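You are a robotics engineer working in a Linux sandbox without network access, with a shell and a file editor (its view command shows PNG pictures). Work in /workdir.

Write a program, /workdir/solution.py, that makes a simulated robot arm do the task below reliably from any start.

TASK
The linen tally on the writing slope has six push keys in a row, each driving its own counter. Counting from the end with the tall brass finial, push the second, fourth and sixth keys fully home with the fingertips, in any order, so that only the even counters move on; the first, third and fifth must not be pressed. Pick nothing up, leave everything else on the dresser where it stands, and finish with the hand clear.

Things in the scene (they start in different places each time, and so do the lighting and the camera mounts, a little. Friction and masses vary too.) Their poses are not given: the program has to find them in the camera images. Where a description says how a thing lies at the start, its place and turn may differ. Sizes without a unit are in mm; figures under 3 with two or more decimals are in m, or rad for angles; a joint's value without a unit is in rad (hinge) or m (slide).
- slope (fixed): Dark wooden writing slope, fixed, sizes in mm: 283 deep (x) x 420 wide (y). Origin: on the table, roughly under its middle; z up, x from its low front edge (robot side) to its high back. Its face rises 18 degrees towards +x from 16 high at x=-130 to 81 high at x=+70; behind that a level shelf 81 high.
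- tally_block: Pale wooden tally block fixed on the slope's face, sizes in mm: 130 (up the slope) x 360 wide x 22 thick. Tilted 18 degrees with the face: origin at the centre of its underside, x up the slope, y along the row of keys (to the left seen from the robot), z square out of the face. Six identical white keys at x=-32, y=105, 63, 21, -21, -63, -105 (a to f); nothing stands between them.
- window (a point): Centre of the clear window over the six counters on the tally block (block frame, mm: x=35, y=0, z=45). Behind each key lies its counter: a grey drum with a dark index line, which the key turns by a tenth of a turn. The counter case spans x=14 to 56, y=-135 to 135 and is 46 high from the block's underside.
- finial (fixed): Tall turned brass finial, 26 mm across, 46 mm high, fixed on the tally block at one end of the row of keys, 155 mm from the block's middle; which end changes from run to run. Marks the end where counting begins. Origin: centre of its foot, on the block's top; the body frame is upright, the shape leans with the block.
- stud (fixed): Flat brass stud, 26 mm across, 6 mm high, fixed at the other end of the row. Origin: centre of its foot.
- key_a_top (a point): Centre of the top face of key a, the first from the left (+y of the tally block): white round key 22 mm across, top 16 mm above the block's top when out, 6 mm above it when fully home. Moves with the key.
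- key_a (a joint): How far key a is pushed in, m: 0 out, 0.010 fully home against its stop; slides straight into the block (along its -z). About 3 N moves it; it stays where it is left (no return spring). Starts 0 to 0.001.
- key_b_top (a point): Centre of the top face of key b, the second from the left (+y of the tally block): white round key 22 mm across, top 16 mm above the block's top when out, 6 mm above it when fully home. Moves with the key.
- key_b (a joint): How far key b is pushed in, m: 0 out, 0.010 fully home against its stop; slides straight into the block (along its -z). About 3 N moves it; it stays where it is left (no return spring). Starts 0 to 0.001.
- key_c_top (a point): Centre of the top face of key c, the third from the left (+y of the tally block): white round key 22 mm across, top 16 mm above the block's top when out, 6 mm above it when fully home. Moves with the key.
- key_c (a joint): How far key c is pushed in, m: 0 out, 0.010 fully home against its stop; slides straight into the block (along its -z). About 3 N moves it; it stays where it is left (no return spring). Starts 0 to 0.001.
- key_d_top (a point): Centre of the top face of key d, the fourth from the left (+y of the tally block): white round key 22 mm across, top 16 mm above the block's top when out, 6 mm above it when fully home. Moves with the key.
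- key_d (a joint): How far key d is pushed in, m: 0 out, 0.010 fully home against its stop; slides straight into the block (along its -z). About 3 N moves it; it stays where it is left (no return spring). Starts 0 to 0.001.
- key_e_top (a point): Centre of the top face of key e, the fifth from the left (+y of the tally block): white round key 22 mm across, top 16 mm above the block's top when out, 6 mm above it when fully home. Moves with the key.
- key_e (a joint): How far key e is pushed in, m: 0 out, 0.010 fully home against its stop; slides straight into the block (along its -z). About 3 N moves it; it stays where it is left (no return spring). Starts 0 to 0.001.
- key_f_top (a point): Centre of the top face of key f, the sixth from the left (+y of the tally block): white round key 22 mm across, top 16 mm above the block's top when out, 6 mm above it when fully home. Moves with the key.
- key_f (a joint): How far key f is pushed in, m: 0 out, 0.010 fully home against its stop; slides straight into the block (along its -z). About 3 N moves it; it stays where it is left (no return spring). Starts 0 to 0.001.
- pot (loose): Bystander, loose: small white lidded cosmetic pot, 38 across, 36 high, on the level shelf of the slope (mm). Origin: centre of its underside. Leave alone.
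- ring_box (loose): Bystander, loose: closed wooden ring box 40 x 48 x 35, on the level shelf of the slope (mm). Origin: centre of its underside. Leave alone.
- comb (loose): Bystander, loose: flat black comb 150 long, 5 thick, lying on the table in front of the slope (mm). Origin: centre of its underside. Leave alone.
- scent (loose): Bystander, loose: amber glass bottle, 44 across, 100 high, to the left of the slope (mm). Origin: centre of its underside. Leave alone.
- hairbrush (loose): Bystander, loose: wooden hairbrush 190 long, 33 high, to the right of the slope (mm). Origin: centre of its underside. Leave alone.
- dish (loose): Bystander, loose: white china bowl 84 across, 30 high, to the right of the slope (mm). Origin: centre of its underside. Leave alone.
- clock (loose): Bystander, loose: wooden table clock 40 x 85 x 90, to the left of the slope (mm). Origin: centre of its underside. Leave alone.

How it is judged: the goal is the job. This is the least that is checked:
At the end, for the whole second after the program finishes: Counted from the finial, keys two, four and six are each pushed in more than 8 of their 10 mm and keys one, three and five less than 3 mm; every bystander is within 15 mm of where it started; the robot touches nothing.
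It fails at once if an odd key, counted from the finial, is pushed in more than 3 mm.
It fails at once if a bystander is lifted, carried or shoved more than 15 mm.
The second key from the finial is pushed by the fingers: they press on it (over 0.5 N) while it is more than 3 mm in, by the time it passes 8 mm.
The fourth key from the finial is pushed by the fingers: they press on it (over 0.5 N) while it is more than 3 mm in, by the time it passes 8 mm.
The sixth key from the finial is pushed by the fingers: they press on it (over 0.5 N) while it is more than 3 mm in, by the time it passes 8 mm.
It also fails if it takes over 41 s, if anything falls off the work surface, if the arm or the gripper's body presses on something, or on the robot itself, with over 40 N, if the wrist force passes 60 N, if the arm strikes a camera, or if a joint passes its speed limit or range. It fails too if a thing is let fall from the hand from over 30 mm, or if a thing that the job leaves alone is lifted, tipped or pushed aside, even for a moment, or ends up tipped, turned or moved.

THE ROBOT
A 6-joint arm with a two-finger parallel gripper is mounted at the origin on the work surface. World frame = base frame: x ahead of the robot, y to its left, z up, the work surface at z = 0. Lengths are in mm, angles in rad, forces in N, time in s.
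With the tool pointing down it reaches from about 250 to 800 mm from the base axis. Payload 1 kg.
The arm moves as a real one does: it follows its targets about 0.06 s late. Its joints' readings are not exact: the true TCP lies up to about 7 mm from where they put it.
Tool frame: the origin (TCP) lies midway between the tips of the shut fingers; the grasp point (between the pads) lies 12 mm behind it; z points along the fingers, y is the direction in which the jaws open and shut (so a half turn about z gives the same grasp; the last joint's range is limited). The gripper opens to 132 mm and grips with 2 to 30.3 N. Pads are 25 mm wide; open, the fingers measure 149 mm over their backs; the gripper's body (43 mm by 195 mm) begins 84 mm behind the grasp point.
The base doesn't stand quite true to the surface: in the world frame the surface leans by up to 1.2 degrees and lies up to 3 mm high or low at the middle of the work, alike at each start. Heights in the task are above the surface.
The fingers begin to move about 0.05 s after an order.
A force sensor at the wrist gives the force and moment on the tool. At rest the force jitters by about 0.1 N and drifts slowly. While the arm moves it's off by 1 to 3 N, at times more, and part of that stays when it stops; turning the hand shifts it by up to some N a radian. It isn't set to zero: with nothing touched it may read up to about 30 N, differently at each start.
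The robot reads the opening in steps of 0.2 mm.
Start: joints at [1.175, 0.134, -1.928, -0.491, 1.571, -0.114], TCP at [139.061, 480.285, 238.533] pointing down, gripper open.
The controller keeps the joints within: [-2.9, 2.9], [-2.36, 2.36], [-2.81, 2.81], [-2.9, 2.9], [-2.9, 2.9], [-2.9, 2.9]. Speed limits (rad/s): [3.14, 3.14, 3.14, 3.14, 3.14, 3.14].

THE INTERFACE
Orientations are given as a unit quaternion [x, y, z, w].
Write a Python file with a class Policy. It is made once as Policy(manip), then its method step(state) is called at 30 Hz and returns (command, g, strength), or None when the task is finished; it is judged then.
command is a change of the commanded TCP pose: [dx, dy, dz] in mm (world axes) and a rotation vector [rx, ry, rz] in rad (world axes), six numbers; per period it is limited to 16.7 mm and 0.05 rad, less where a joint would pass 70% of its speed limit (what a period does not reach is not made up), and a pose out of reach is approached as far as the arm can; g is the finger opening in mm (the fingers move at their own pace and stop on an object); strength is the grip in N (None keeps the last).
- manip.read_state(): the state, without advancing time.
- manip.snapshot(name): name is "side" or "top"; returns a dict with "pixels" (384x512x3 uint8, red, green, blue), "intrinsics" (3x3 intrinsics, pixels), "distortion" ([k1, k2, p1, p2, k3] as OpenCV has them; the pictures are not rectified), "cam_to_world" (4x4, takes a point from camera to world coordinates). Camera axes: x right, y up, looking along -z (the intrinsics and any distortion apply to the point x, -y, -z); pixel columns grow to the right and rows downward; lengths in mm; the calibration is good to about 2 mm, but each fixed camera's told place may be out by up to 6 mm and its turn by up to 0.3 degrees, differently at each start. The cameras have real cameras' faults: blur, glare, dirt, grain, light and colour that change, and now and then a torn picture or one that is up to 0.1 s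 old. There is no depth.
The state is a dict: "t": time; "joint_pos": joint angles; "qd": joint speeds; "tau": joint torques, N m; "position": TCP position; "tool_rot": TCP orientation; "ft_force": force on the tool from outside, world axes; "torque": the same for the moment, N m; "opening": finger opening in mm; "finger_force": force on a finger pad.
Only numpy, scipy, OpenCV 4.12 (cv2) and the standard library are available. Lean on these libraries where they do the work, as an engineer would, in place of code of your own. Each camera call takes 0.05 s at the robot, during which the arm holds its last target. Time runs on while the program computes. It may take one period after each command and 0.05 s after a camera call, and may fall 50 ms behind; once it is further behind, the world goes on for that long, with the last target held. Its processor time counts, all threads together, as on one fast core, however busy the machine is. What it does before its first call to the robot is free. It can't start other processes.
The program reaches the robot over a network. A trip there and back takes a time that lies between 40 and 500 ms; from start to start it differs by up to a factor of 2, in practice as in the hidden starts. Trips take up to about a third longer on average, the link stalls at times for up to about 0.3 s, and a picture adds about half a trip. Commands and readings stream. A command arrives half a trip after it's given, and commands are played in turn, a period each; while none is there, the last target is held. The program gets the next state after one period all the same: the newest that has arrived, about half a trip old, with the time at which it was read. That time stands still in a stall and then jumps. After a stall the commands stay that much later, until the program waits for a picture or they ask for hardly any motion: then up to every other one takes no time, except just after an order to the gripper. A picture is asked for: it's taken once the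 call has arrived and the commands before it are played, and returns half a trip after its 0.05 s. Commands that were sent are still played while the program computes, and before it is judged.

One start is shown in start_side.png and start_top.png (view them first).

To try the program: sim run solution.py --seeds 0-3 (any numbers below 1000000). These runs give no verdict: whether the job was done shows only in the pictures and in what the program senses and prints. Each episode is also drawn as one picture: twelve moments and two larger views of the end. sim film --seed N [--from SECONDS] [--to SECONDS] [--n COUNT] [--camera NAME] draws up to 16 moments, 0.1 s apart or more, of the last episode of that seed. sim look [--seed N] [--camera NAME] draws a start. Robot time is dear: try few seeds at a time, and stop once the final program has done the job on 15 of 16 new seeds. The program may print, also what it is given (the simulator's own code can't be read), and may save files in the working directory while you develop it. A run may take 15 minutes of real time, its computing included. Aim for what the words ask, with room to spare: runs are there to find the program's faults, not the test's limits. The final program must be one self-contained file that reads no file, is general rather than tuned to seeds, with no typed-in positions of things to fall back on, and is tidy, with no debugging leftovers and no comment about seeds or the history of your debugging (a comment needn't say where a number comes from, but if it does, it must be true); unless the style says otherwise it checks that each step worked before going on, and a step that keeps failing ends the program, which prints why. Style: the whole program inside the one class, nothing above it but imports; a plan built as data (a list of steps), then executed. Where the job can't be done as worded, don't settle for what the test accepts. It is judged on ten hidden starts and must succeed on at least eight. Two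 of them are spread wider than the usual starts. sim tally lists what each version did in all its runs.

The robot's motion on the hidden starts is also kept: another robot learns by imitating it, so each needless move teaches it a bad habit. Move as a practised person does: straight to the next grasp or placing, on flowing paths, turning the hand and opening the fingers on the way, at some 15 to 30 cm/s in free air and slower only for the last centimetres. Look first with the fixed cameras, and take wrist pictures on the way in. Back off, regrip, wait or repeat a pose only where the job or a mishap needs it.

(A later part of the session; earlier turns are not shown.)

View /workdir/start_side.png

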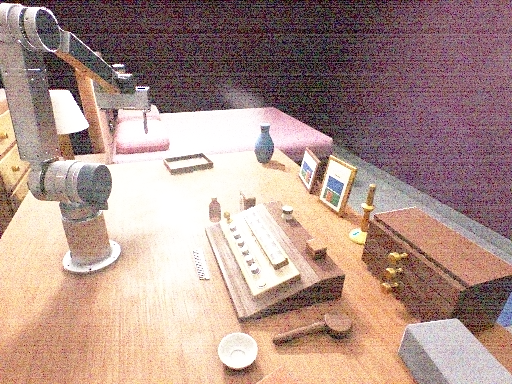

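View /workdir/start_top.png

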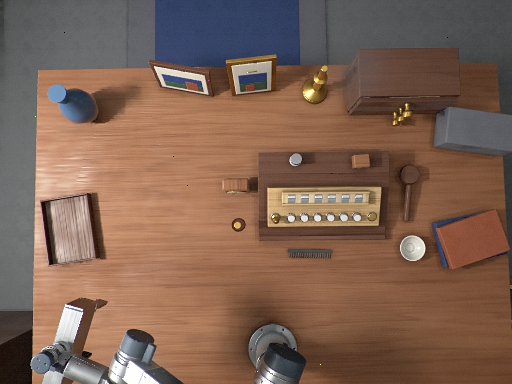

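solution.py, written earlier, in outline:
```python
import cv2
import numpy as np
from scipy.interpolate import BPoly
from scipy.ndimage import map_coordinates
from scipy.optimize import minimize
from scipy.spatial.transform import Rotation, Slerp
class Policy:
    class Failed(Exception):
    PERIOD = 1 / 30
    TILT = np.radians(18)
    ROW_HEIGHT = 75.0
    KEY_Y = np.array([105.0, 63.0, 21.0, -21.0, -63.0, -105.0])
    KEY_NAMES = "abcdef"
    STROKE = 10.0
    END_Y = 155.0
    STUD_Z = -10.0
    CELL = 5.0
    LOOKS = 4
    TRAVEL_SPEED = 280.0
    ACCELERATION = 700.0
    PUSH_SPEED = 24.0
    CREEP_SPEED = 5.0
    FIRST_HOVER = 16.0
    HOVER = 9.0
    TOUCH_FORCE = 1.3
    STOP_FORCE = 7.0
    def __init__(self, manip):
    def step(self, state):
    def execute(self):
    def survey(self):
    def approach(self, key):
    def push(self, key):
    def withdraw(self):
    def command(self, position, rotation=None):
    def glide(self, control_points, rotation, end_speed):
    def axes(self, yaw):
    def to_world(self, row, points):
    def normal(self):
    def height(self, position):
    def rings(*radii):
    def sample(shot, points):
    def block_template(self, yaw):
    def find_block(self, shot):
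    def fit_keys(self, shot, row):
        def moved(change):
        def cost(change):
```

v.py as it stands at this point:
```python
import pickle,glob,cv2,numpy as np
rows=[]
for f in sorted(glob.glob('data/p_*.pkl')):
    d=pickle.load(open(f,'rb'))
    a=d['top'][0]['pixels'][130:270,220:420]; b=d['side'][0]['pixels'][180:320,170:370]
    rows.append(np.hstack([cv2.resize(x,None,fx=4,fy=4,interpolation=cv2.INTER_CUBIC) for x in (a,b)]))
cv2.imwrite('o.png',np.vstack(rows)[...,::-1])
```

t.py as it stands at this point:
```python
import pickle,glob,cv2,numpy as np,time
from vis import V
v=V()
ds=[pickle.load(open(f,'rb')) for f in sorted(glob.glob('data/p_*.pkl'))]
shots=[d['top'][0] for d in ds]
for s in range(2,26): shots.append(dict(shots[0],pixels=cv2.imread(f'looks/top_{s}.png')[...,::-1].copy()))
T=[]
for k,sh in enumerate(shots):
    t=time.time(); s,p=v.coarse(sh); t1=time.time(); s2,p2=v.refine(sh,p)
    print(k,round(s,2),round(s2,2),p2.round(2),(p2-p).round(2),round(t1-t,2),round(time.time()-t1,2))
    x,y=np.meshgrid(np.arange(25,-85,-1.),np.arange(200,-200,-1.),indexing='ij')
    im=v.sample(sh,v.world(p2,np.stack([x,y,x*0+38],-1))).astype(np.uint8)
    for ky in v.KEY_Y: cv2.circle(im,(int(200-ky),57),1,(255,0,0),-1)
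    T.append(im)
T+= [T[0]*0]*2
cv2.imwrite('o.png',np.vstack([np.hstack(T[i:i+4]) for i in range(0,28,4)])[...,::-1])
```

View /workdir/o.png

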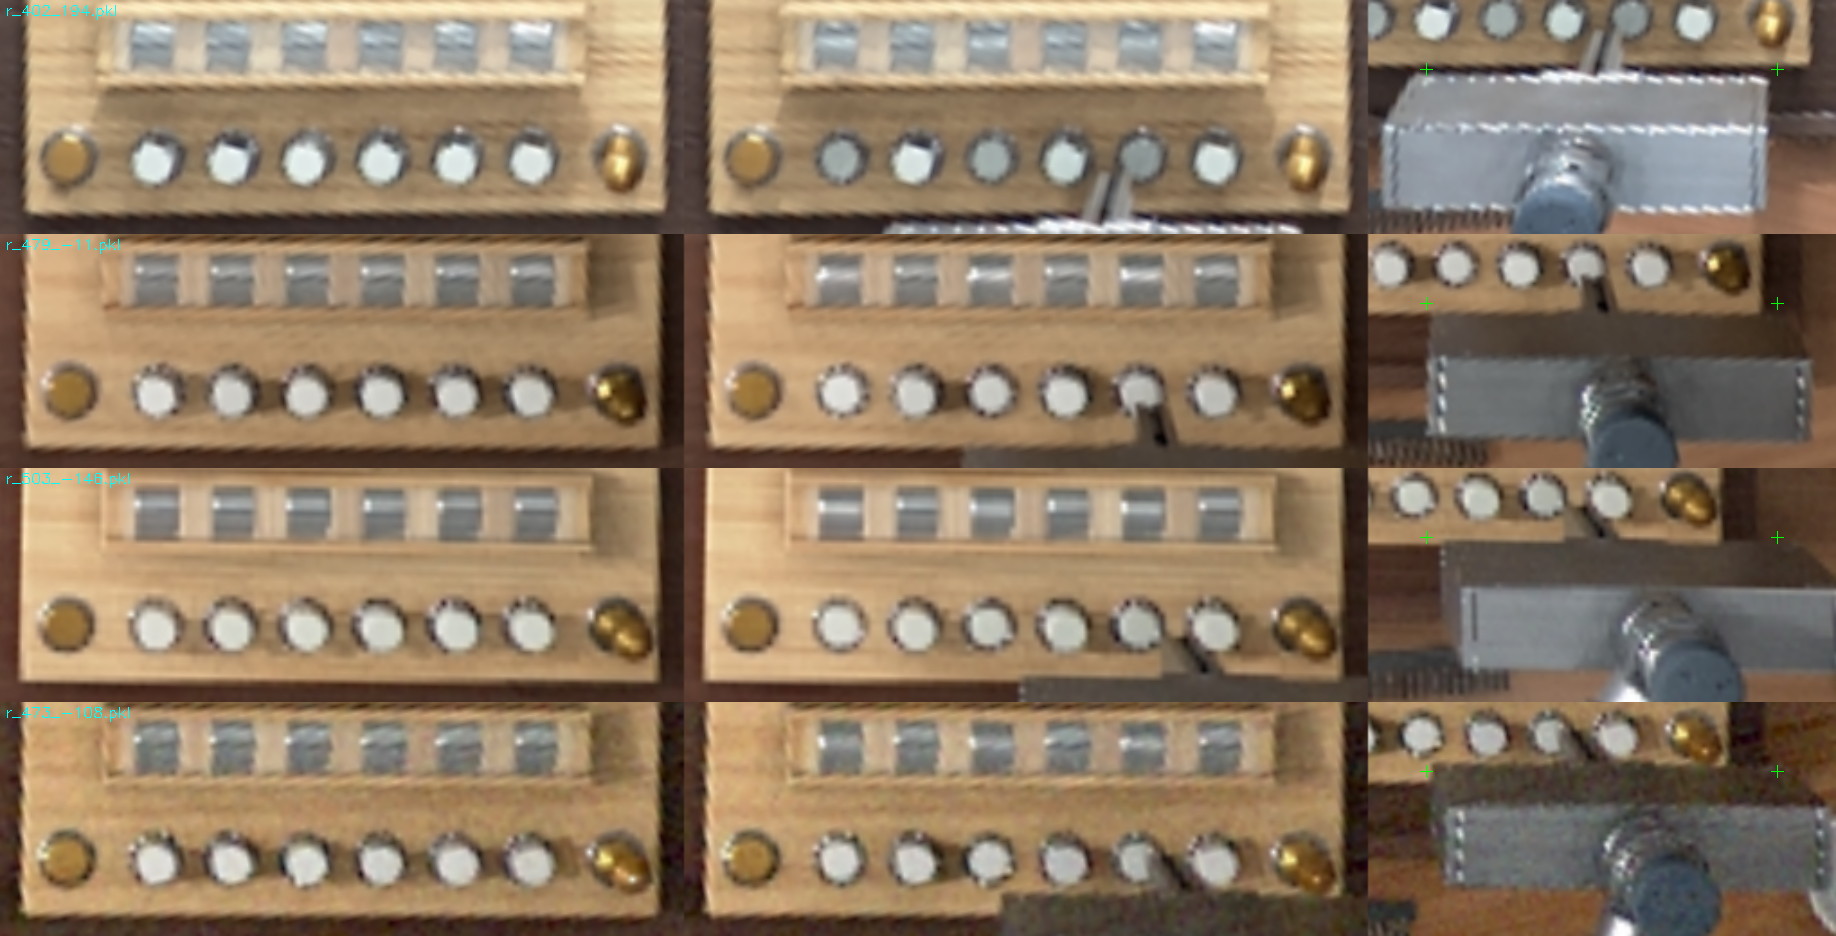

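```bash
cd /workdir; time (for s in $(seq 26 145); do p=$(sim look --seed $s --camera top | awk '{print $2}'); mv $p looks/top_$s.png; done); cat > t3.py <<'E'
import pickle,glob,cv2,numpy as np
from solution import Policy
P=Policy(None)
base=pickle.load(open(sorted(glob.glob('data/p_*.pkl'))[0],'rb'))['top'][0]
out=[]
for s in range(2,146):
    sh=dict(base,pixels=cv2.imread(f'looks/top_{s}.png')[...,::-1].copy())
    sc,row=P.find_block(sh); best=None
    for dz in range(-30,61,10):
        T=base['cam_to_world'].copy(); T[2,3]+=dz; s2=dict(sh,cam_to_world=T)
        r=row.copy(); r[:2]=T[:2,3]+(r[:2]-T[:2,3])*(1+dz/1150)
        q,r=P.fit_keys(s2,r)
        if best is None or q>best[0]: best=(q,r,s2)
    out.append((s,sc)+best)
pickle.dump(out,open('looks.pkl','wb'))
a=np.array([[o[1],o[2],*o[3]] for o in out]); print(a.min(0),a.max(0),np.sort(a[:,0])[:6],np.sort(a[:,1])[:6])
E
python3 t3.py; cat > t4.py <<'E'
import pickle,cv2,numpy as np
from solution import Policy
P=Policy(None); R=[]
for s,sc,q,row,sh in pickle.load(open('looks.pkl','rb')):
    P.row=row; l,r=P.roughness(sh,155),P.roughness(sh,-155)
    x,y=np.meshgrid(np.arange(30,-40,-1.),np.arange(195,-195,-1.),indexing='ij')
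    im=P.sample(sh,P.to_world(row,np.stack([x,y,x*0-10],-1))).astype(np.uint8)
    cv2.putText(im,'%d %s %.2f %.2f'%(s,'L' if l>r else 'R',l,r),(110,66),0,.5,(0,255,0)); R.append((abs(np.log(l/r)),im))
R.sort(key=lambda a:a[0]); print(np.exp([r[0] for r in R]).round(1))
cv2.imwrite('o.png',cv2.resize(np.vstack([np.hstack([r[1] for r in R[i:i+3]]) for i in range(0,36,3)]),None,fx=1.5,fy=1.5)[...,::-1])
E
python3 t4.py
```

View /workdir/o.png

```text
[ 5.83509088e-01  8.17802620e-01  4.11124750e+02 -1.75676282e+02
  7.50000000e+01 -2.79499211e-01] [8.01883459e-01 9.83254257e-01 6.02230896e+02 2.52000916e+02
 7.50000000e+01 2.46556284e-01] [0.58350909 0.59279287 0.6003269  0.63522571 0.6477176  0.64918816] [0.81780262 0.82898626 0.839477   0.88197301 0.89577752 0.89634004]
[ 1.7  1.7  1.8  1.9  1.9  2.   2.   2.5  2.5  2.5  2.6  2.9  2.9  3.
  3.   3.2  3.3  3.4  3.5  3.6  3.6  3.6  3.7  3.8  3.8  3.9  4.   4.
  4.1  4.2  4.2  4.2  4.4  4.6  4.6  4.6  4.7  4.7  4.8  4.8  4.9  4.9
  5.   5.   5.   5.2  5.3  5.3  5.4  5.4  5.4  5.4  5.5  5.5  5.6  5.6
  5.6  5.6  5.7  5.7  5.8  5.8  5.9  5.9  6.   6.1  6.1  6.1  6.2  6.4
  6.4  6.5  6.5  6.6  6.6  6.7  6.7  6.7  6.8  6.9  6.9  6.9  6.9  7.1
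  7.1  7.4  7.4  7.5  7.5  7.5  7.6  7.6  7.6  7.9  8.   8.   8.1  8.2
  8.2  8.3  8.3  8.4  8.4  8.5  8.6  8.6  8.7  8.7  8.7  8.8  9.3  9.5
  9.6  9.7  9.7 10.1 10.2 10.3 10.3 10.3 10.4 10.4 10.4 10.9 11.1 11.3
 11.4 11.5 11.6 11.8 11.8 11.9 13.8 14.1 15.  15.1 15.8 16.1 16.2 17.2
 17.5 17.7 18.8 22.3]

real	3m43.080s
user	0m3.541s
sys	0m1.115s
```

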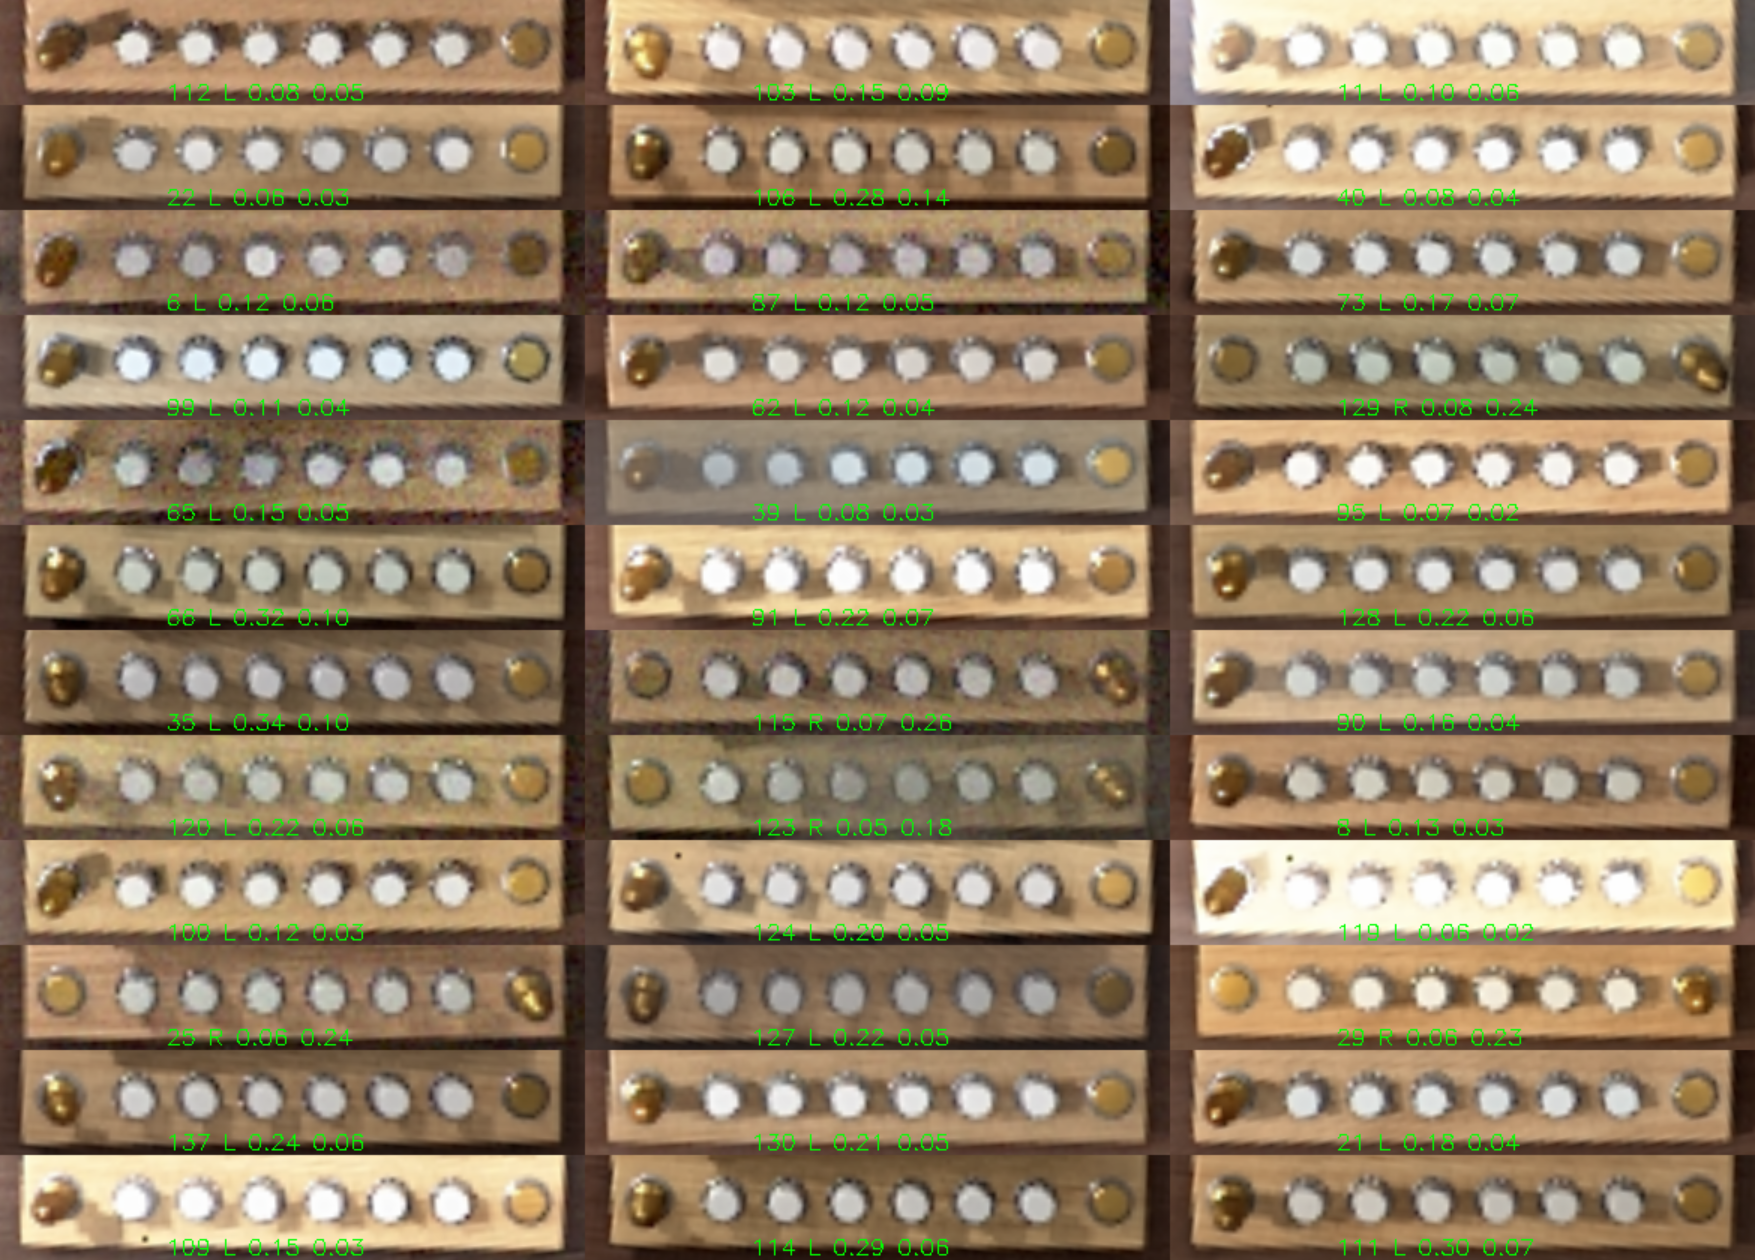

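```bash
cd /workdir; cat > t5.py <<'E'
import pickle,cv2,numpy as np
from solution import Policy
np.set_printoptions(suppress=True,precision=2,linewidth=150)
P=Policy(None); D=pickle.load(open('looks.pkl','rb'))
def rough(sh,row,y,radii):
    c=P.sample(sh,P.to_world(row,[0,y,-10]+P.rings(*radii))); return np.log(np.log(c[:,:2].sum(1)+20).std()+.01)
def over(sh,row,y,dist):
    foot=P.to_world(row,[0,y,-10]); A=P.axes(row[3]); sight=(foot-sh['cam_to_world'][:3,3])@A
    ang=np.arctan2(sight[1],sight[0])+np.radians([-20,-10,0,10,20])
    def b(a): 
        c=np.log(P.sample(sh,P.to_world(row,np.c_[dist*np.cos(a),y+dist*np.sin(a),a*0-10]))+20); return (c[:,0]-c[:,2]).mean()
    return b(ang)-(b(ang+np.pi/2)+b(ang-np.pi/2))/2
sg=np.sign([rough(sh,row,155,(2,5,8))-rough(sh,row,-155,(2,5,8)) for _,_,_,row,sh in D]); print((sg>0).sum())
F={}
for radii in ((2,5,8),(2,4,6),(3,5,7)):
    F[radii]=sg*[rough(sh,row,155,radii)-rough(sh,row,-155,radii) for _,_,_,row,sh in D]
for d in (12,13,14,15,16):
    F[d]=sg*[over(sh,row,155,d)-over(sh,row,-155,d) for _,_,_,row,sh in D]
for k,f in F.items(): print(k,f.mean().round(2),f.std().round(2),np.sort(f)[:8])
for d in (13,14,15):
  for w in (2,3,4):
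    f=F[(3,5,7)]+w*F[d]; print(d,w,f.mean().round(2),f.std().round(2),np.sort(f)[:8])
E
python3 t5.py
```

```text
73
(2, 5, 8) 1.61 0.45 [0.44 0.48 0.51 0.52 0.58 0.63 0.63 0.8 ]
(2, 4, 6) 1.76 0.55 [0.38 0.38 0.58 0.59 0.59 0.6  0.6  0.69]
(3, 5, 7) 1.74 0.51 [0.43 0.48 0.56 0.61 0.61 0.67 0.69 0.7 ]
12 0.2 0.18 [-0.28 -0.22 -0.2  -0.16 -0.11 -0.08 -0.07 -0.07]
13 0.24 0.18 [-0.24 -0.21 -0.18 -0.15 -0.1  -0.04 -0.03 -0.01]
14 0.29 0.18 [-0.18 -0.16 -0.14 -0.07 -0.06  0.    0.07  0.07]
15 0.35 0.17 [-0.11 -0.05 -0.02  0.03  0.03  0.06  0.07  0.08]
16 0.38 0.15 [0.03 0.06 0.07 0.07 0.1  0.15 0.16 0.16]
13 2 2.22 0.58 [0.31 0.4  0.8  0.98 0.99 1.1  1.15 1.16]
13 3 2.46 0.69 [0.13 0.36 0.56 0.97 1.16 1.2  1.31 1.35]
13 4 2.7 0.82 [-0.04  0.32  0.32  0.96  1.06  1.16  1.39  1.42]
14 2 2.33 0.59 [0.3  0.48 0.94 0.97 1.1  1.19 1.21 1.25]
14 3 2.62 0.7 [0.12 0.49 0.82 1.13 1.26 1.27 1.31 1.36]
14 4 2.91 0.83 [-0.06  0.49  0.66  1.19  1.32  1.42  1.42  1.43]
15 2 2.43 0.6 [0.45 0.53 0.95 1.06 1.22 1.23 1.25 1.3 ]
15 3 2.78 0.71 [0.34 0.56 1.14 1.2  1.24 1.4  1.49 1.54]
15 4 3.13 0.84 [0.23 0.58 1.22 1.34 1.34 1.58 1.65 1.67]
```

```bash
cd /workdir; cat >> t5.py <<'E'
print('---')
def over2(sh,row,y,dists,mode):
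    foot=P.to_world(row,[0,y,-10]); A=P.axes(row[3]); sight=(foot-sh['cam_to_world'][:3,3])@A
    ang=np.arctan2(sight[1],sight[0])+np.radians([-15,0,15])
    def b(a): 
        c=np.log(P.sample(sh,P.to_world(row,np.vstack([np.c_[d*np.cos(a),y+d*np.sin(a),a*0-10] for d in dists])))+20); return (mode*c[:,0]-c[:,2]).mean()
    return b(ang)-(b(ang+np.pi/2)+b(ang-np.pi/2))/2
for ds in ((16,18),(17,19),(18,20),(16,18,20)):
  for mode in (0,.5,1):
    f=sg*[over2(sh,row,155,ds,mode)-over2(sh,row,-155,ds,mode) for _,_,_,row,sh in D]
    g=F[(3,5,7)]+3*f
    print(ds,mode,f.mean().round(2),f.std().round(2),np.sort(f)[:4],'|',g.mean().round(2),g.std().round(2),np.sort(g)[:4])
E
python3 t5.py | sed -n '/---/,$p'
```

```text
---
(16, 18) 0 0.57 0.26 [0.01 0.02 0.05 0.06] | 3.44 0.97 [0.55 1.06 1.59 1.75]
(16, 18) 0.5 0.47 0.19 [0.03 0.08 0.13 0.13] | 3.14 0.82 [0.56 1.09 1.4  1.48]
(16, 18) 1 0.36 0.14 [0.03 0.1  0.12 0.12] | 2.83 0.73 [0.58 1.05 1.13 1.26]
(17, 19) 0 0.6 0.26 [0.01 0.01 0.05 0.11] | 3.54 1.02 [0.5  0.83 1.45 1.56]
(17, 19) 0.5 0.47 0.19 [0.02 0.06 0.07 0.1 ] | 3.14 0.86 [0.53 0.91 1.31 1.37]
(17, 19) 1 0.33 0.14 [0.03 0.08 0.09 0.09] | 2.74 0.75 [0.56 0.93 0.98 1.18]
(18, 20) 0 0.56 0.28 [-0.08 -0.02 -0.02  0.01] | 3.41 1.11 [0.42 0.64 1.16 1.22]
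(18, 20) 0.5 0.42 0.21 [-0.01 -0.    0.01  0.02] | 2.99 0.92 [0.47 0.76 1.07 1.1 ]
(18, 20) 1 0.28 0.14 [0.01 0.01 0.01 0.04] | 2.58 0.77 [0.53 0.74 0.87 0.92]
(16, 18, 20) 0 0.53 0.23 [0.   0.05 0.05 0.09] | 3.34 0.93 [0.49 0.85 1.5  1.55]
(16, 18, 20) 0.5 0.42 0.17 [0.01 0.08 0.08 0.11] | 3.01 0.8 [0.52 0.93 1.19 1.36]
(16, 18, 20) 1 0.31 0.12 [0.02 0.07 0.1  0.1 ] | 2.67 0.71 [0.55 0.87 1.02 1.12]
```

```bash
cd /workdir; python3 - <<'E'
import pickle,glob,numpy as np
from solution import Policy
np.set_printoptions(suppress=True,precision=2,linewidth=150)
P=Policy(None)
for f in glob.glob('data/r_*.pkl'):
    d=pickle.load(open(f,'rb')); L=d['log']; P.row=d['row']; A=P.axes(P.row[3])
    q=np.array([s['joint_pos'] for _,_,s in L]); print(f,q.min(0),q.max(0))
    print(' shut at',next(i for i,l in enumerate(L) if l[2]['opening']<2),'push at',[l[0] for l in L].index('push'),'opening',L[-1][2]['opening'])
    for i in range(1,len(L)):
        if L[i][0] and not L[i-1][0]: print('  ',*[(L[j][2]['position']-L[j][1])@A for j in (i,i+2,i+4,i+6,i+10,i+15)])
E
```

```text
data/r_503_-146.pkl [-0.58 -0.22 -2.52 -1.66  1.54 -0.6 ] [ 1.18  0.67 -1.93 -0.49  1.75 -0.11]
 shut at 22 push at 88 opening 0.558
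   [-0.63  0.28  7.68] [-0.45 -0.06  5.12] [-0.28 -0.24  4.53] [ 0.06 -0.43  4.72] [ 0.35 -0.77  4.65] [ 0.11 -1.09  4.1 ]
   [0.35 2.33 5.29] [-0.09  0.75  3.46] [-0.45  0.62  2.76] [-0.45  0.41  3.09] [ 0.02 -0.19  3.82] [-0.03 -0.75  3.29]
   [1.11 3.92 7.24] [-0.04  1.43  4.78] [-0.45  0.82  3.48] [-0.7   0.66  3.51] [-0.29 -0.1   4.5 ] [-0.31 -0.9   3.16]
data/r_473_-108.pkl [-0.52 -0.18 -2.49 -1.71  1.49 -0.31] [ 1.18  0.63 -1.93 -0.49  1.67  0.15]
 shut at 22 push at 85 opening 0.558
   [-0.66 -0.29  7.1 ] [-0.44 -0.16  5.14] [-0.25 -0.    4.77] [0.12 0.13 4.75] [0.39 0.34 4.63] [0.19 0.49 4.07]
   [1.08 0.87 6.  ] [-1.11 -0.15  3.61] [-2.13 -0.1   2.6 ] [-1.51 -0.19  2.96] [-0.17 -0.42  3.74] [ 0.05 -0.58  3.77]
   [0.55 2.98 5.51] [0.16 1.14 3.69] [-0.29  0.94  2.89] [-0.26  0.81  3.17] [0.2  0.43 3.8 ] [0.19 0.04 3.82]
data/r_402_194.pkl [ 0.17  0.03 -2.55 -1.84  1.45 -0.11] [ 1.18  0.6  -1.93 -0.49  1.59  0.37]
 shut at 22 push at 55 opening 0.558
   [-0.73 -0.99  7.81] [-0.38 -0.75  5.69] [-0.06 -0.4   4.7 ] [ 0.27 -0.06  4.9 ] [0.5  0.21 5.07] [0.32 0.19 4.26]
   [2.84 1.92 7.17] [ 1.37 -0.17  4.48] [-0.23 -0.35  3.17] [-1.   -0.36  3.17] [-1.42 -0.26  3.62] [-0.29  0.17  3.9 ]
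   [3.15 1.01 6.67] [ 1.17 -0.4   4.38] [-0.36 -0.34  3.4 ] [-1.26 -0.33  3.19] [-1.04 -0.39  3.76] [-0.03 -0.5   3.92]
data/r_479_-11.pkl [-0.29 -0.07 -2.45 -1.76  1.45 -0.11] [ 1.18  0.64 -1.93 -0.49  1.59  0.35]
 shut at 23 push at 77 opening 0.558
   [-0.62 -0.91  8.24] [-0.33 -0.65  5.47] [-0.18 -0.29  4.72] [0.07 0.03 4.88] [0.32 0.37 5.09] [0.24 0.22 4.51]
   [ 2.97  6.67 10.64] [2.53 2.18 9.32] [ 1.07 -0.17  6.62] [-0.53 -0.37  5.36] [-1.96 -0.38  5.25] [-0.52 -0.03  5.67]
   [ 4.31  6.68 11.03] [3.11 2.21 9.31] [1.08 0.13 6.88] [-0.85 -0.03  5.22] [-1.66 -0.05  5.37] [-0.17 -0.22  4.88]
```

```bash
cd /workdir; cat > fk.py <<'E'
import pickle,glob,numpy as np
from scipy.optimize import least_squares
from scipy.spatial.transform import Rotation as Ro
np.set_printoptions(suppress=True,precision=2,linewidth=150)
S=[s for f in glob.glob('data/r_*.pkl') for _,_,s in pickle.load(open(f,'rb'))['log']][::3]
q=np.array([s['joint_pos'] for s in S]); p=np.array([s['position'] for s in S]); R=Ro.from_quat([s['tool_rot'] for s in S])
def fk(q,w):
    q=np.atleast_2d(q); a=q[:,1]; b=a-q[:,2]; c=b-q[:,3]*w[7]
    return a,b,c
z=R.apply([0,0,1]); 
r=p[:,0]*np.cos(q[:,0])+p[:,1]*np.sin(q[:,0]); zr=z[:,0]*np.cos(q[:,0])+z[:,1]*np.sin(q[:,0])
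pitch=np.arctan2(zr,-z[:,2]); print('pitch',np.linalg.lstsq(np.c_[q[:,1:4],q[:,0]*0+1],pitch,rcond=None)[:2])
co=np.linalg.lstsq(np.c_[q[:,1:4],q[:,0]*0+1],pitch,rcond=None)[0].round()
a=co[0]*q[:,1]; b=a+co[1]*q[:,2]
M=np.c_[np.exp(1j*a),np.exp(1j*b),np.exp(1j*pitch),zr+1j*z[:,2],a*0+1]
w,res,_,_=np.linalg.lstsq(M,r+1j*p[:,2],rcond=None); print(w,np.abs(M@w-r-1j*p[:,2]).max())
def j3(r,z,t):
    d=abs(r+1j*z-w[2]*np.exp(1j*t)-w[3]*(np.sin(t)-1j*np.cos(t))-w[4]); g=np.linspace(-3.1,-.3,500)
    return g[np.argmin(abs(abs(w[0]+w[1]*np.exp(1j*co[1]*g))-d))]
for zz,t in((62,.314),(130,.314),(220,.2)): print(zz,[(rr,j3(rr,zz,t).round(2)) for rr in (300,330,360,400,450,600,700)])
E
python3 fk.py | sed 's/np.float64//g'
```

```text
pitch (array([-1.  ,  1.  , -1.  ,  1.57]), array([0.]))
[ -0.  +362.87j   0.  +331.33j 156.16  -0.j   215.6   -0.j    -0.  +250.78j] 6.755763208732738e-13
62 [(300, (-2.9)), (330, (-2.81)), (360, (-2.72)), (400, (-2.6)), (450, (-2.45)), (600, (-1.97)), (700, (-1.59))]
130 [(300, (-2.89)), (330, (-2.8)), (360, (-2.72)), (400, (-2.6)), (450, (-2.45)), (600, (-1.96)), (700, (-1.59))]
220 [(300, (-2.62)), (330, (-2.56)), (360, (-2.49)), (400, (-2.4)), (450, (-2.27)), (600, (-1.8)), (700, (-1.42))]
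```

```bash
cd /workdir; cat > solution.py <<'E'
import cv2
import numpy as np
from scipy.interpolate import BPoly
from scipy.ndimage import map_coordinates
from scipy.optimize import minimize
from scipy.spatial.transform import Rotation, Slerp


class Policy:
    """Pushes home keys two, four and six of the linen tally, counted from the finial.

    The top camera finds the row of keys and the finial's end. The shut fingers then push
    each key along its own axis, feeling for its top and for its stop with the wrist sensor.

    Lengths are in mm. The row frame has the tally block's axes (x up the slope, y along
    the keys, z out of the face) and its origin in the middle of the row, level with the
    tops of the keys when they are out. A `row` is that origin's world x, y, z and the
    block's yaw; a `height` is a z in the row frame.
    """

    class Failed(Exception):
        """A step did not work; the message says why."""

    PERIOD = 1 / 30

    # The tally
    TILT = np.radians(18)
    ROW_HEIGHT = (16 + 81) / 2 - 32 * np.sin(TILT) + 38 * np.cos(TILT)  # block at mid-face
    KEY_Y = {"a": 105.0, "b": 63.0, "c": 21.0, "d": -21.0, "e": -63.0, "f": -105.0}
    STROKE = 10.0
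    END_Y = 155.0           # finial and stud
    STUD_TOP = -10.0

    # Looking
    CELL = 5.0              # of the map that is searched for the block
    LOOKS = 6
    MIN_BLOCK_MATCH = 0.4
    MIN_KEY_MATCH = 0.6
    MIN_FINIAL_LEAD = 0.3

    # Moving (mm/s, mm/s^2, mm)
    TRAVEL_SPEED = 280.0
    PUSH_SPEED = 25.0
    CREEP_SPEED = 5.0
    ACCELERATION = 700.0
    SEEN_DOUBT = 10.0       # how far off a key's height may be before any key is felt
    FELT_DOUBT = 3.0        # and after
    HOVER = 6.0             # above the highest the key may be
    BLIND_LEAD = 7.0        # of the command over the reported position; less than a stroke
    CREEP_LEAD = 2.0
    CLEARANCE = 70.0

    # Pushing (N, mm, s)
    TOUCH_FORCE = 1.3
    STOP_FORCE = 7.0
    MIN_TRAVEL = 8.0
    MAX_OFF_AXIS = 6.0
    PUSH_TIME = 7.0
    PUSHES = 2

    def __init__(self, manip):
        self.manip = manip
        self.templates = [(yaw, self.block_template(yaw))
                          for yaw in np.radians(np.arange(-60, 61, 5))]
        x, y = np.meshgrid(np.arange(75, 975, self.CELL), np.arange(-625, 625, self.CELL),
                           indexing="ij")
        self.grid = np.stack([x, y, np.full_like(x, self.ROW_HEIGHT)], axis=-1)
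        self.state = None
        self.position = None        # of the TCP, as commanded
        self.rotation = None
        self.row = None
        self.key_top = 0.0          # height at which the next key is expected
        self.doubt = self.SEEN_DOUBT
        self.program = self.run()

    def step(self, state):
        self.state = state
        return next(self.program, None)

    # ---------------------------------------------------------------- The plan

    def run(self):
        self.position = np.array(self.state["position"])
        self.rotation = Rotation.from_quat(self.state["tool_rot"])
        try:
            self.row, finial_on_left = self.survey()
            for action, *arguments in self.build_plan(finial_on_left):
                yield from action(*arguments)
        except self.Failed as reason:
            print("Stopped:", reason)
            if self.row is not None:
                yield from self.lift(self.CLEARANCE)
        else:
            print("Done: keys two, four and six are home and the hand is clear.")

    def build_plan(self, finial_on_left):
        """The even keys are taken from left to right, as the hand comes in from the left."""
        counted = sorted(self.KEY_Y, reverse=not finial_on_left)
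        first, second, third = keys = sorted(counted[1::2])
        return [
            (self.reach, first, self.hand_rotation(keys)),
            (self.push_home, first),
            (self.hop, second),
            (self.push_home, second),
            (self.hop, third),
            (self.push_home, third),
            (self.withdraw,),
        ]

    def hand_rotation(self, keys):
        """Square to the block with the jaws along the row; more upright near the robot's
        base, where the elbow could not fold far enough for the full lean."""
        nearest = min(np.hypot(*self.to_world(self.row, [0, self.KEY_Y[key], 0])[:2])
                      for key in keys)
        lean = np.interp(nearest, [320, 410], [self.TILT / 4, self.TILT])
        return Rotation.from_euler("ZYX", [self.row[3], -lean, np.pi])

    # ---------------------------------------------------------------- The steps

    def reach(self, key, rotation):
        """Sweeps level over the bystanders, then comes down the key's axis."""
        start, end = self.position, self.above(key)
        across = (end - start) * [1, 1, 0]
        yield from self.glide([start, start + across / 3, end + 110 * self.normal(), end],
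                              self.PUSH_SPEED, rotation)
        if self.state["opening"] > 3:
            raise self.Failed("the fingers did not shut")

    def hop(self, key):
        """Arcs from a pushed key over the odd one beside it."""
        start, end = self.position, self.above(key)
        yield from self.glide([start, start + 42 * self.normal(), end + 20 * self.normal(), end],
                              self.PUSH_SPEED)

    def push_home(self, key):
        """A key is home when it has given way for its stroke and then stands firm."""
        top = -np.inf
        for attempt in range(self.PUSHES):
            if attempt:
                yield from self.glide([self.position, self.above(key)], 0.0)
            touch, stop = yield from self.push(key)
            top = max(top, stop if touch is None else touch)
            if top - stop >= self.MIN_TRAVEL:
                print(f"Key {key} is home after {top - stop:.1f} mm.")
                self.key_top, self.doubt = stop + self.STROKE, self.FELT_DOUBT
                return
            self.key_top, self.doubt = stop + self.STROKE, self.SEEN_DOUBT
        raise self.Failed(f"key {key} gave way by only {top - stop:.1f} mm")

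    def push(self, key):
        """Pushes down to a firm stop. Returns the heights of the first touch (None if
        there was none) and of the stop."""
        heights, forces = [], []
        touch = stamp = None
        for _ in range(round(self.PUSH_TIME / self.PERIOD)):
            if self.state["t"] == stamp:        # the link has stalled: hold still
                yield self.command(self.position)
                continue
            stamp = self.state["t"]
            x, y, height = self.to_row(self.state["position"])
            heights.append(height)
            forces.append(self.state["ft_force"] @ self.normal())

            if touch is None:
                unloaded = np.median(forces[-16:-2] or forces)
            load = np.array(forces[-3:]) - unloaded
            if load[-1] > self.STOP_FORCE:
                return touch, height
            if touch is None and len(forces) > 4 and load[-2:].min() > self.TOUCH_FORCE:
                touch = heights[-3]
            elif load.max() < self.TOUCH_FORCE / 2:
                touch = None

            if height < self.key_top - self.doubt - self.STROKE - 4:
                raise self.Failed(f"no stop was felt under key {key}")
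            if height < self.key_top and np.hypot(x, y - self.KEY_Y[key]) > self.MAX_OFF_AXIS:
                raise self.Failed(f"the arm did not get in line with key {key}")
            speed = self.push_speed(height, touch)
            yield self.command(self.position - speed * self.PERIOD * self.normal())
        raise self.Failed(f"the push on key {key} took too long")

    def push_speed(self, height, touch):
        """Brisk while the stop cannot be met before the readings tell of it, else a creep."""
        commanded = self.to_row(self.position)[2]
        if touch is None:
            brisk_to = max(min(height, self.key_top + self.doubt) - self.BLIND_LEAD,
                           self.key_top - self.doubt / 2 - self.BLIND_LEAD)
        else:
            brisk_to = touch - self.STROKE + 1.5
        lagging = height - commanded > self.CREEP_LEAD
        return np.clip((commanded - brisk_to) / (2 * self.PERIOD),
                       self.CREEP_SPEED / 3 if lagging else self.CREEP_SPEED, self.PUSH_SPEED)

    def withdraw(self):
        yield from self.lift(self.CLEARANCE)
        for _ in range(round(1 / self.PERIOD)):
            if self.to_row(self.state["position"])[2] > self.key_top + self.CLEARANCE / 2:
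                return
            yield self.command(self.position)
        raise self.Failed("the hand did not come clear of the keys")

    # ---------------------------------------------------------------- Moving

    def command(self, position, rotation=None):
        """The order that takes the commanded pose to this one, with the fingers shut."""
        rotation = self.rotation if rotation is None else rotation
        change = np.r_[position - self.position, (rotation * self.rotation.inv()).as_rotvec()]
        self.position, self.rotation = position, rotation
        return change, 0.0, 15.0

    def lift(self, distance):
        yield from self.glide([self.position, self.position + distance * self.normal()], 0.0)

    def glide(self, control_points, end_speed, rotation=None):
        """Follows a Bezier curve from rest, braking at half the rate it speeds up,
        and turns the hand on the way."""
        curve = BPoly(np.array(control_points)[:, None], [0, 1])
        along = np.linspace(0, 1, 400)
        length = np.r_[0, np.cumsum(np.linalg.norm(np.diff(curve(along), axis=0), axis=1))]
        speed = np.sqrt(np.minimum(2 * self.ACCELERATION * length,
                                   end_speed ** 2 + self.ACCELERATION * (length[-1] - length)))
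        speed = np.minimum(speed, self.TRAVEL_SPEED)
        time = np.r_[0, np.cumsum(2 * np.diff(length) / (speed[1:] + speed[:-1]))]
        turn = Slerp([0, 1], Rotation.concatenate(
            [self.rotation, self.rotation if rotation is None else rotation]))
        periods = int(np.ceil(time[-1] / self.PERIOD))
        for share in np.arange(1, periods + 1) / periods:
            turned = min(share / 0.85, 1.0)
            yield self.command(curve(np.interp(share * time[-1], time, along)),
                               turn(turned ** 2 * (3 - 2 * turned)))

    # ---------------------------------------------------------------- Geometry

    def axes(self, row):
        return Rotation.from_euler("ZY", [row[3], -self.TILT]).as_matrix()

    def to_world(self, row, points):
        return np.asarray(points, float) @ self.axes(row).T + row[:3]

    def to_row(self, point):
        return (point - self.row[:3]) @ self.axes(self.row)

    def normal(self):
        return self.axes(self.row)[:, 2]

    def above(self, key):
        return self.to_world(self.row, [0, self.KEY_Y[key], self.key_top + self.doubt + self.HOVER])

    @staticmethod
    def arcs(radii, angles=np.radians(np.arange(0, 360, 30))):
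        """Points round the origin in the plane z = 0, radius by radius."""
        return np.array([[r * np.cos(a), r * np.sin(a), 0] for r in radii for a in angles])

    # ---------------------------------------------------------------- Looking

    def survey(self):
        """Looks until two pictures agree. Returns the row and whether the finial is on the left."""
        last_row = last_lead = None
        for _ in range(self.LOOKS):
            shot = self.manip.snapshot("top")
            row = self.find_block(shot) if last_row is None else last_row
            row = None if row is None else self.fit_keys(shot, row)
            if row is None:
                last_row, trouble = None, "the row of keys was not found"
                continue
            lead = self.finial_score(shot, row, self.END_Y) - self.finial_score(shot, row, -self.END_Y)
            if last_row is None or np.linalg.norm(row[:2] - last_row[:2]) > 2:
                trouble = "the pictures disagree on where the keys are"
            elif lead * last_lead < 0 or abs(lead + last_lead) / 2 < self.MIN_FINIAL_LEAD:
                trouble = "the finial could not be told from the stud"
            else:
                return (row + last_row) / 2, lead > 0
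            last_row, last_lead = row, lead
        raise self.Failed(trouble)

    @staticmethod
    def sample(shot, points):
        """The picture's colours at world points."""
        to_camera = np.linalg.inv(shot["cam_to_world"])
        local = (points.reshape(-1, 3) @ to_camera[:3, :3].T + to_camera[:3, 3]) * [1, -1, -1]
        pixels, _ = cv2.projectPoints(local, np.zeros(3), np.zeros(3),
                                      shot["intrinsics"], shot["distortion"])
        at = pixels[:, 0, ::-1].T
        colours = [map_coordinates(shot["pixels"][..., c], at, np.float32, order=1, mode="nearest")
                   for c in range(3)]
        return np.stack(colours, axis=-1).reshape(points.shape)

    def block_template(self, yaw):
        """Two (pattern, mask) pairs of the block from above, centred on the row: pale wood
        on the dark slope, and colourless keys and drums on the wood."""
        span = np.arange(-45, 46) * self.CELL
        u, v = np.meshgrid(span, span, indexing="ij")
        x = (u * np.cos(yaw) + v * np.sin(yaw)) / np.cos(self.TILT)
        y = v * np.cos(yaw) - u * np.sin(yaw)
        block = (abs(x - 37) < 65) & (abs(y) < 180)
        surround = (abs(x - 37) < 85) & (abs(y) < 200)
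        beside = np.min([abs(y - key_y) for key_y in self.KEY_Y.values()], axis=0)
        keys = np.hypot(x, beside) < 12
        drums = (abs(x - 67) < 13) & (beside < 12)
        return [(pattern.astype(np.float32), mask.astype(np.float32))
                for pattern, mask in ((block, surround), (keys + 0.8 * drums, block))]

    def find_block(self, shot):
        """The rough row, by template matching on a level map of the picture, or None."""
        red, green, blue = np.log(self.sample(shot, self.grid) + 20).transpose(2, 0, 1)
        best, row = self.MIN_BLOCK_MATCH, None
        for yaw, layers in self.templates:
            scores = np.mean([cv2.matchTemplate(image, pattern, cv2.TM_CCOEFF_NORMED, mask=mask)
                              for image, (pattern, mask) in zip((green, blue - red), layers)], axis=0)
            _, score, _, (j, i) = cv2.minMaxLoc(np.where(scores <= 1, scores, 0))
            if score > best:
                half = len(layers[0][0]) // 2
                best, row = score, np.r_[self.grid[i + half, j + half], yaw]
        return row

    def fit_keys(self, shot, row):
        """The row shifted and turned onto the six white key tops, or None if they don't fit."""
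        pattern = self.arcs([4, 8, 13, 15])
        points = np.vstack([pattern + [0, y, 0] for y in self.KEY_Y.values()])
        on_key = np.tile(np.linalg.norm(pattern, axis=1) < 11, len(self.KEY_Y))

        def moved(change):
            return row + [change[0], change[1], 0, change[2] / 100]

        def cost(change):
            blue = self.sample(shot, self.to_world(moved(change), points))[:, 2]
            return -np.corrcoef(blue, on_key)[0, 1]

        fit = minimize(cost, np.zeros(3), method="Nelder-Mead", options={
            "initial_simplex": np.vstack([np.zeros(3), 3 * np.eye(3)]), "xatol": 0.1, "fatol": 1e-3})
        return moved(fit.x) if -fit.fun > self.MIN_KEY_MATCH else None

    def finial_score(self, shot, row, y):
        """How like the finial one end of the row looks. The stud is an evenly lit disc; the
        finial is unevenly lit and, being tall, shows brass beyond its foot along the line of sight."""
        centre = np.array([0, y, self.STUD_TOP])
        sight = (self.to_world(row, centre) - shot["cam_to_world"][:3, 3]) @ self.axes(row)

        def colours(offsets):
            return self.sample(shot, self.to_world(row, centre + offsets))

        def brassiness(turn):
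            angles = np.arctan2(sight[1], sight[0]) + np.radians([turn - 15, turn, turn + 15])
            red, _, blue = np.log(colours(self.arcs([16, 18], angles)) + 20).T
            return np.mean(red - blue)

        unevenness = np.log(colours(self.arcs([3, 5, 7]))[:, :2].sum(axis=1) + 20).std()
        overhang = brassiness(0) - (brassiness(90) + brassiness(-90)) / 2
        return np.log(unevenness + 0.01) + 3 * overhang
E
cat > toy.py <<'E'
import numpy as np,io,contextlib,pickle
from scipy.spatial.transform import Rotation
from solution import Policy
P0=Policy(None); Policy.block_template=lambda s,y:None
def j3(p,R):
    z=R.apply([0,0,1]); r=np.hypot(*p[:2]); zr=z[:2]@p[:2]/r; t=np.arctan2(zr,-z[2])
    d=abs(r+1j*p[2]-156.16*np.exp(1j*t)-215.6*(zr+1j*z[2])-250.78j)
    return -np.arccos(np.clip((d*d-362.87**2-331.33**2)/(2*362.87*331.33),-1,1))
def run(seed,miss=False,lag=1,stall=.01):
    g=np.random.default_rng(seed); P=Policy(None); row=np.array([g.uniform(350,650),g.uniform(-280,300),75,g.uniform(-.42,.42)]); left=g.random()<.5
    P.survey=lambda:(row,left); P.row=row
    dz=g.uniform(-9,7); fk=g.uniform(2.2,4); kin={k:g.uniform(0,1) for k in P.KEY_Y}
    cmd=np.array([139.,480,238]); R=Rotation.from_quat([.8,.6,0,0]); pos=cmd.copy(); Q=[]; S=[]; st=None; peak=0; J=0; hold=0; n=P.normal(); clear=99
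    out=io.StringIO(); done=False
    for i in range(1230):
        x,y,z=P.to_row(pos); F=0; rep=pos.copy()
        for k,ky in P.KEY_Y.items():
            top=dz+.014*ky
            if abs(y-ky)<30 and abs(x)<25 and k not in('bdf' if left else 'ace'): clear=min(clear,z-top)
            if abs(y-ky)<18 and abs(x)<23:
                if miss: F=max(0,top-16-z)*18
                else:
                    d=top-z
                    if d>=kin[k]-.02: kin[k]=min(10,max(d,kin[k])); F=fk+max(0,d-10)*18
                if F>fk: rep=pos+n*(F-fk)/18*.85
        peak=max(peak,F); J=min(J,j3(pos,R))
        S.append(dict(t=i/30,position=rep+.45*n*(i>5),tool_rot=R.as_quat(),ft_force=n*(F+g.normal(0,.35))+5,opening=0))
        if hold==0 and g.random()<stall: hold=g.integers(2,10)
        if hold==0 or st is None: st=S[max(0,len(S)-1-lag)]
        if not done:
            with contextlib.redirect_stdout(out): r=P.step(st)
            if r is None: done=True
            else: Q.append((i+lag,r[0]))
        if hold: hold-=1
        else:
            for m in range(2):
                if Q and Q[0][0]<=i and (m==0 or np.abs(Q[0][1][:3]).max()<.1):
                    c=Q.pop(0)[1]; cmd=cmd+c[:3]; R=Rotation.from_rotvec(c[3:])*R
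        pos=pos+(cmd-pos)*.4
        if done and not Q: break
    ok=all((kin[k]>9.9)==(k in('bdf' if left else 'ace')) for k in kin) and 'Done' in out.getvalue()
    return ok,peak,J,i/30,clear,out.getvalue()
for kw in (dict(),dict(lag=2,stall=.02),dict(lag=5),dict(miss=True)):
    r=[run(s,**kw) for s in range(120)]; a=np.array([x[:5] for x in r],float)
    print(kw,'ok',a[:,0].mean(),'peak',np.percentile(a[:,1],[50,95,100]).round(),'J3',a[:,2].min().round(2),'t',a[:,3].mean().round(1),a[:,3].max().round(1),'clear',a[:,4].min().round(1),[x[5] for x in r if not x[0]][:3])
bad=0;L=[]
for s,sc,q,row,sh in pickle.load(open('looks.pkl','rb')):
    class M: snapshot=staticmethod(lambda n:sh)
    P0.manip=M; r,left=P0.survey(); L.append((np.linalg.norm(r[:2]-row[:2]),left))
L=np.array(L); print(L[:,0].max(),L[:,1].sum())
E
python3 toy.py
```

```text
{} ok 1.0 peak [23. 29. 30.] J3 -2.72 t 10.7 13.1 clear 11.9 []
{'lag': 2, 'stall': 0.02} ok 1.0 peak [29. 32. 35.] J3 -2.72 t 12.2 15.4 clear 11.9 []
{'lag': 5} ok 0.9916666666666667 peak [32. 34. 35.] J3 -2.72 t 12.9 15.3 clear 11.7 ['Key b is home after 10.1 mm.\nKey d is home after 10.1 mm.\nStopped: the arm did not get in line with key f\n']
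{'miss': True} ok 0.0 peak [31. 58. 82.] J3 -2.72 t 8.3 11.9 clear 44.2 ['Stopped: key b gave way by only 0.0 mm\n', 'Stopped: key a gave way by only 0.3 mm\n', 'Stopped: key b gave way by only 0.3 mm\n']
0.48140041448435555 73.0
```

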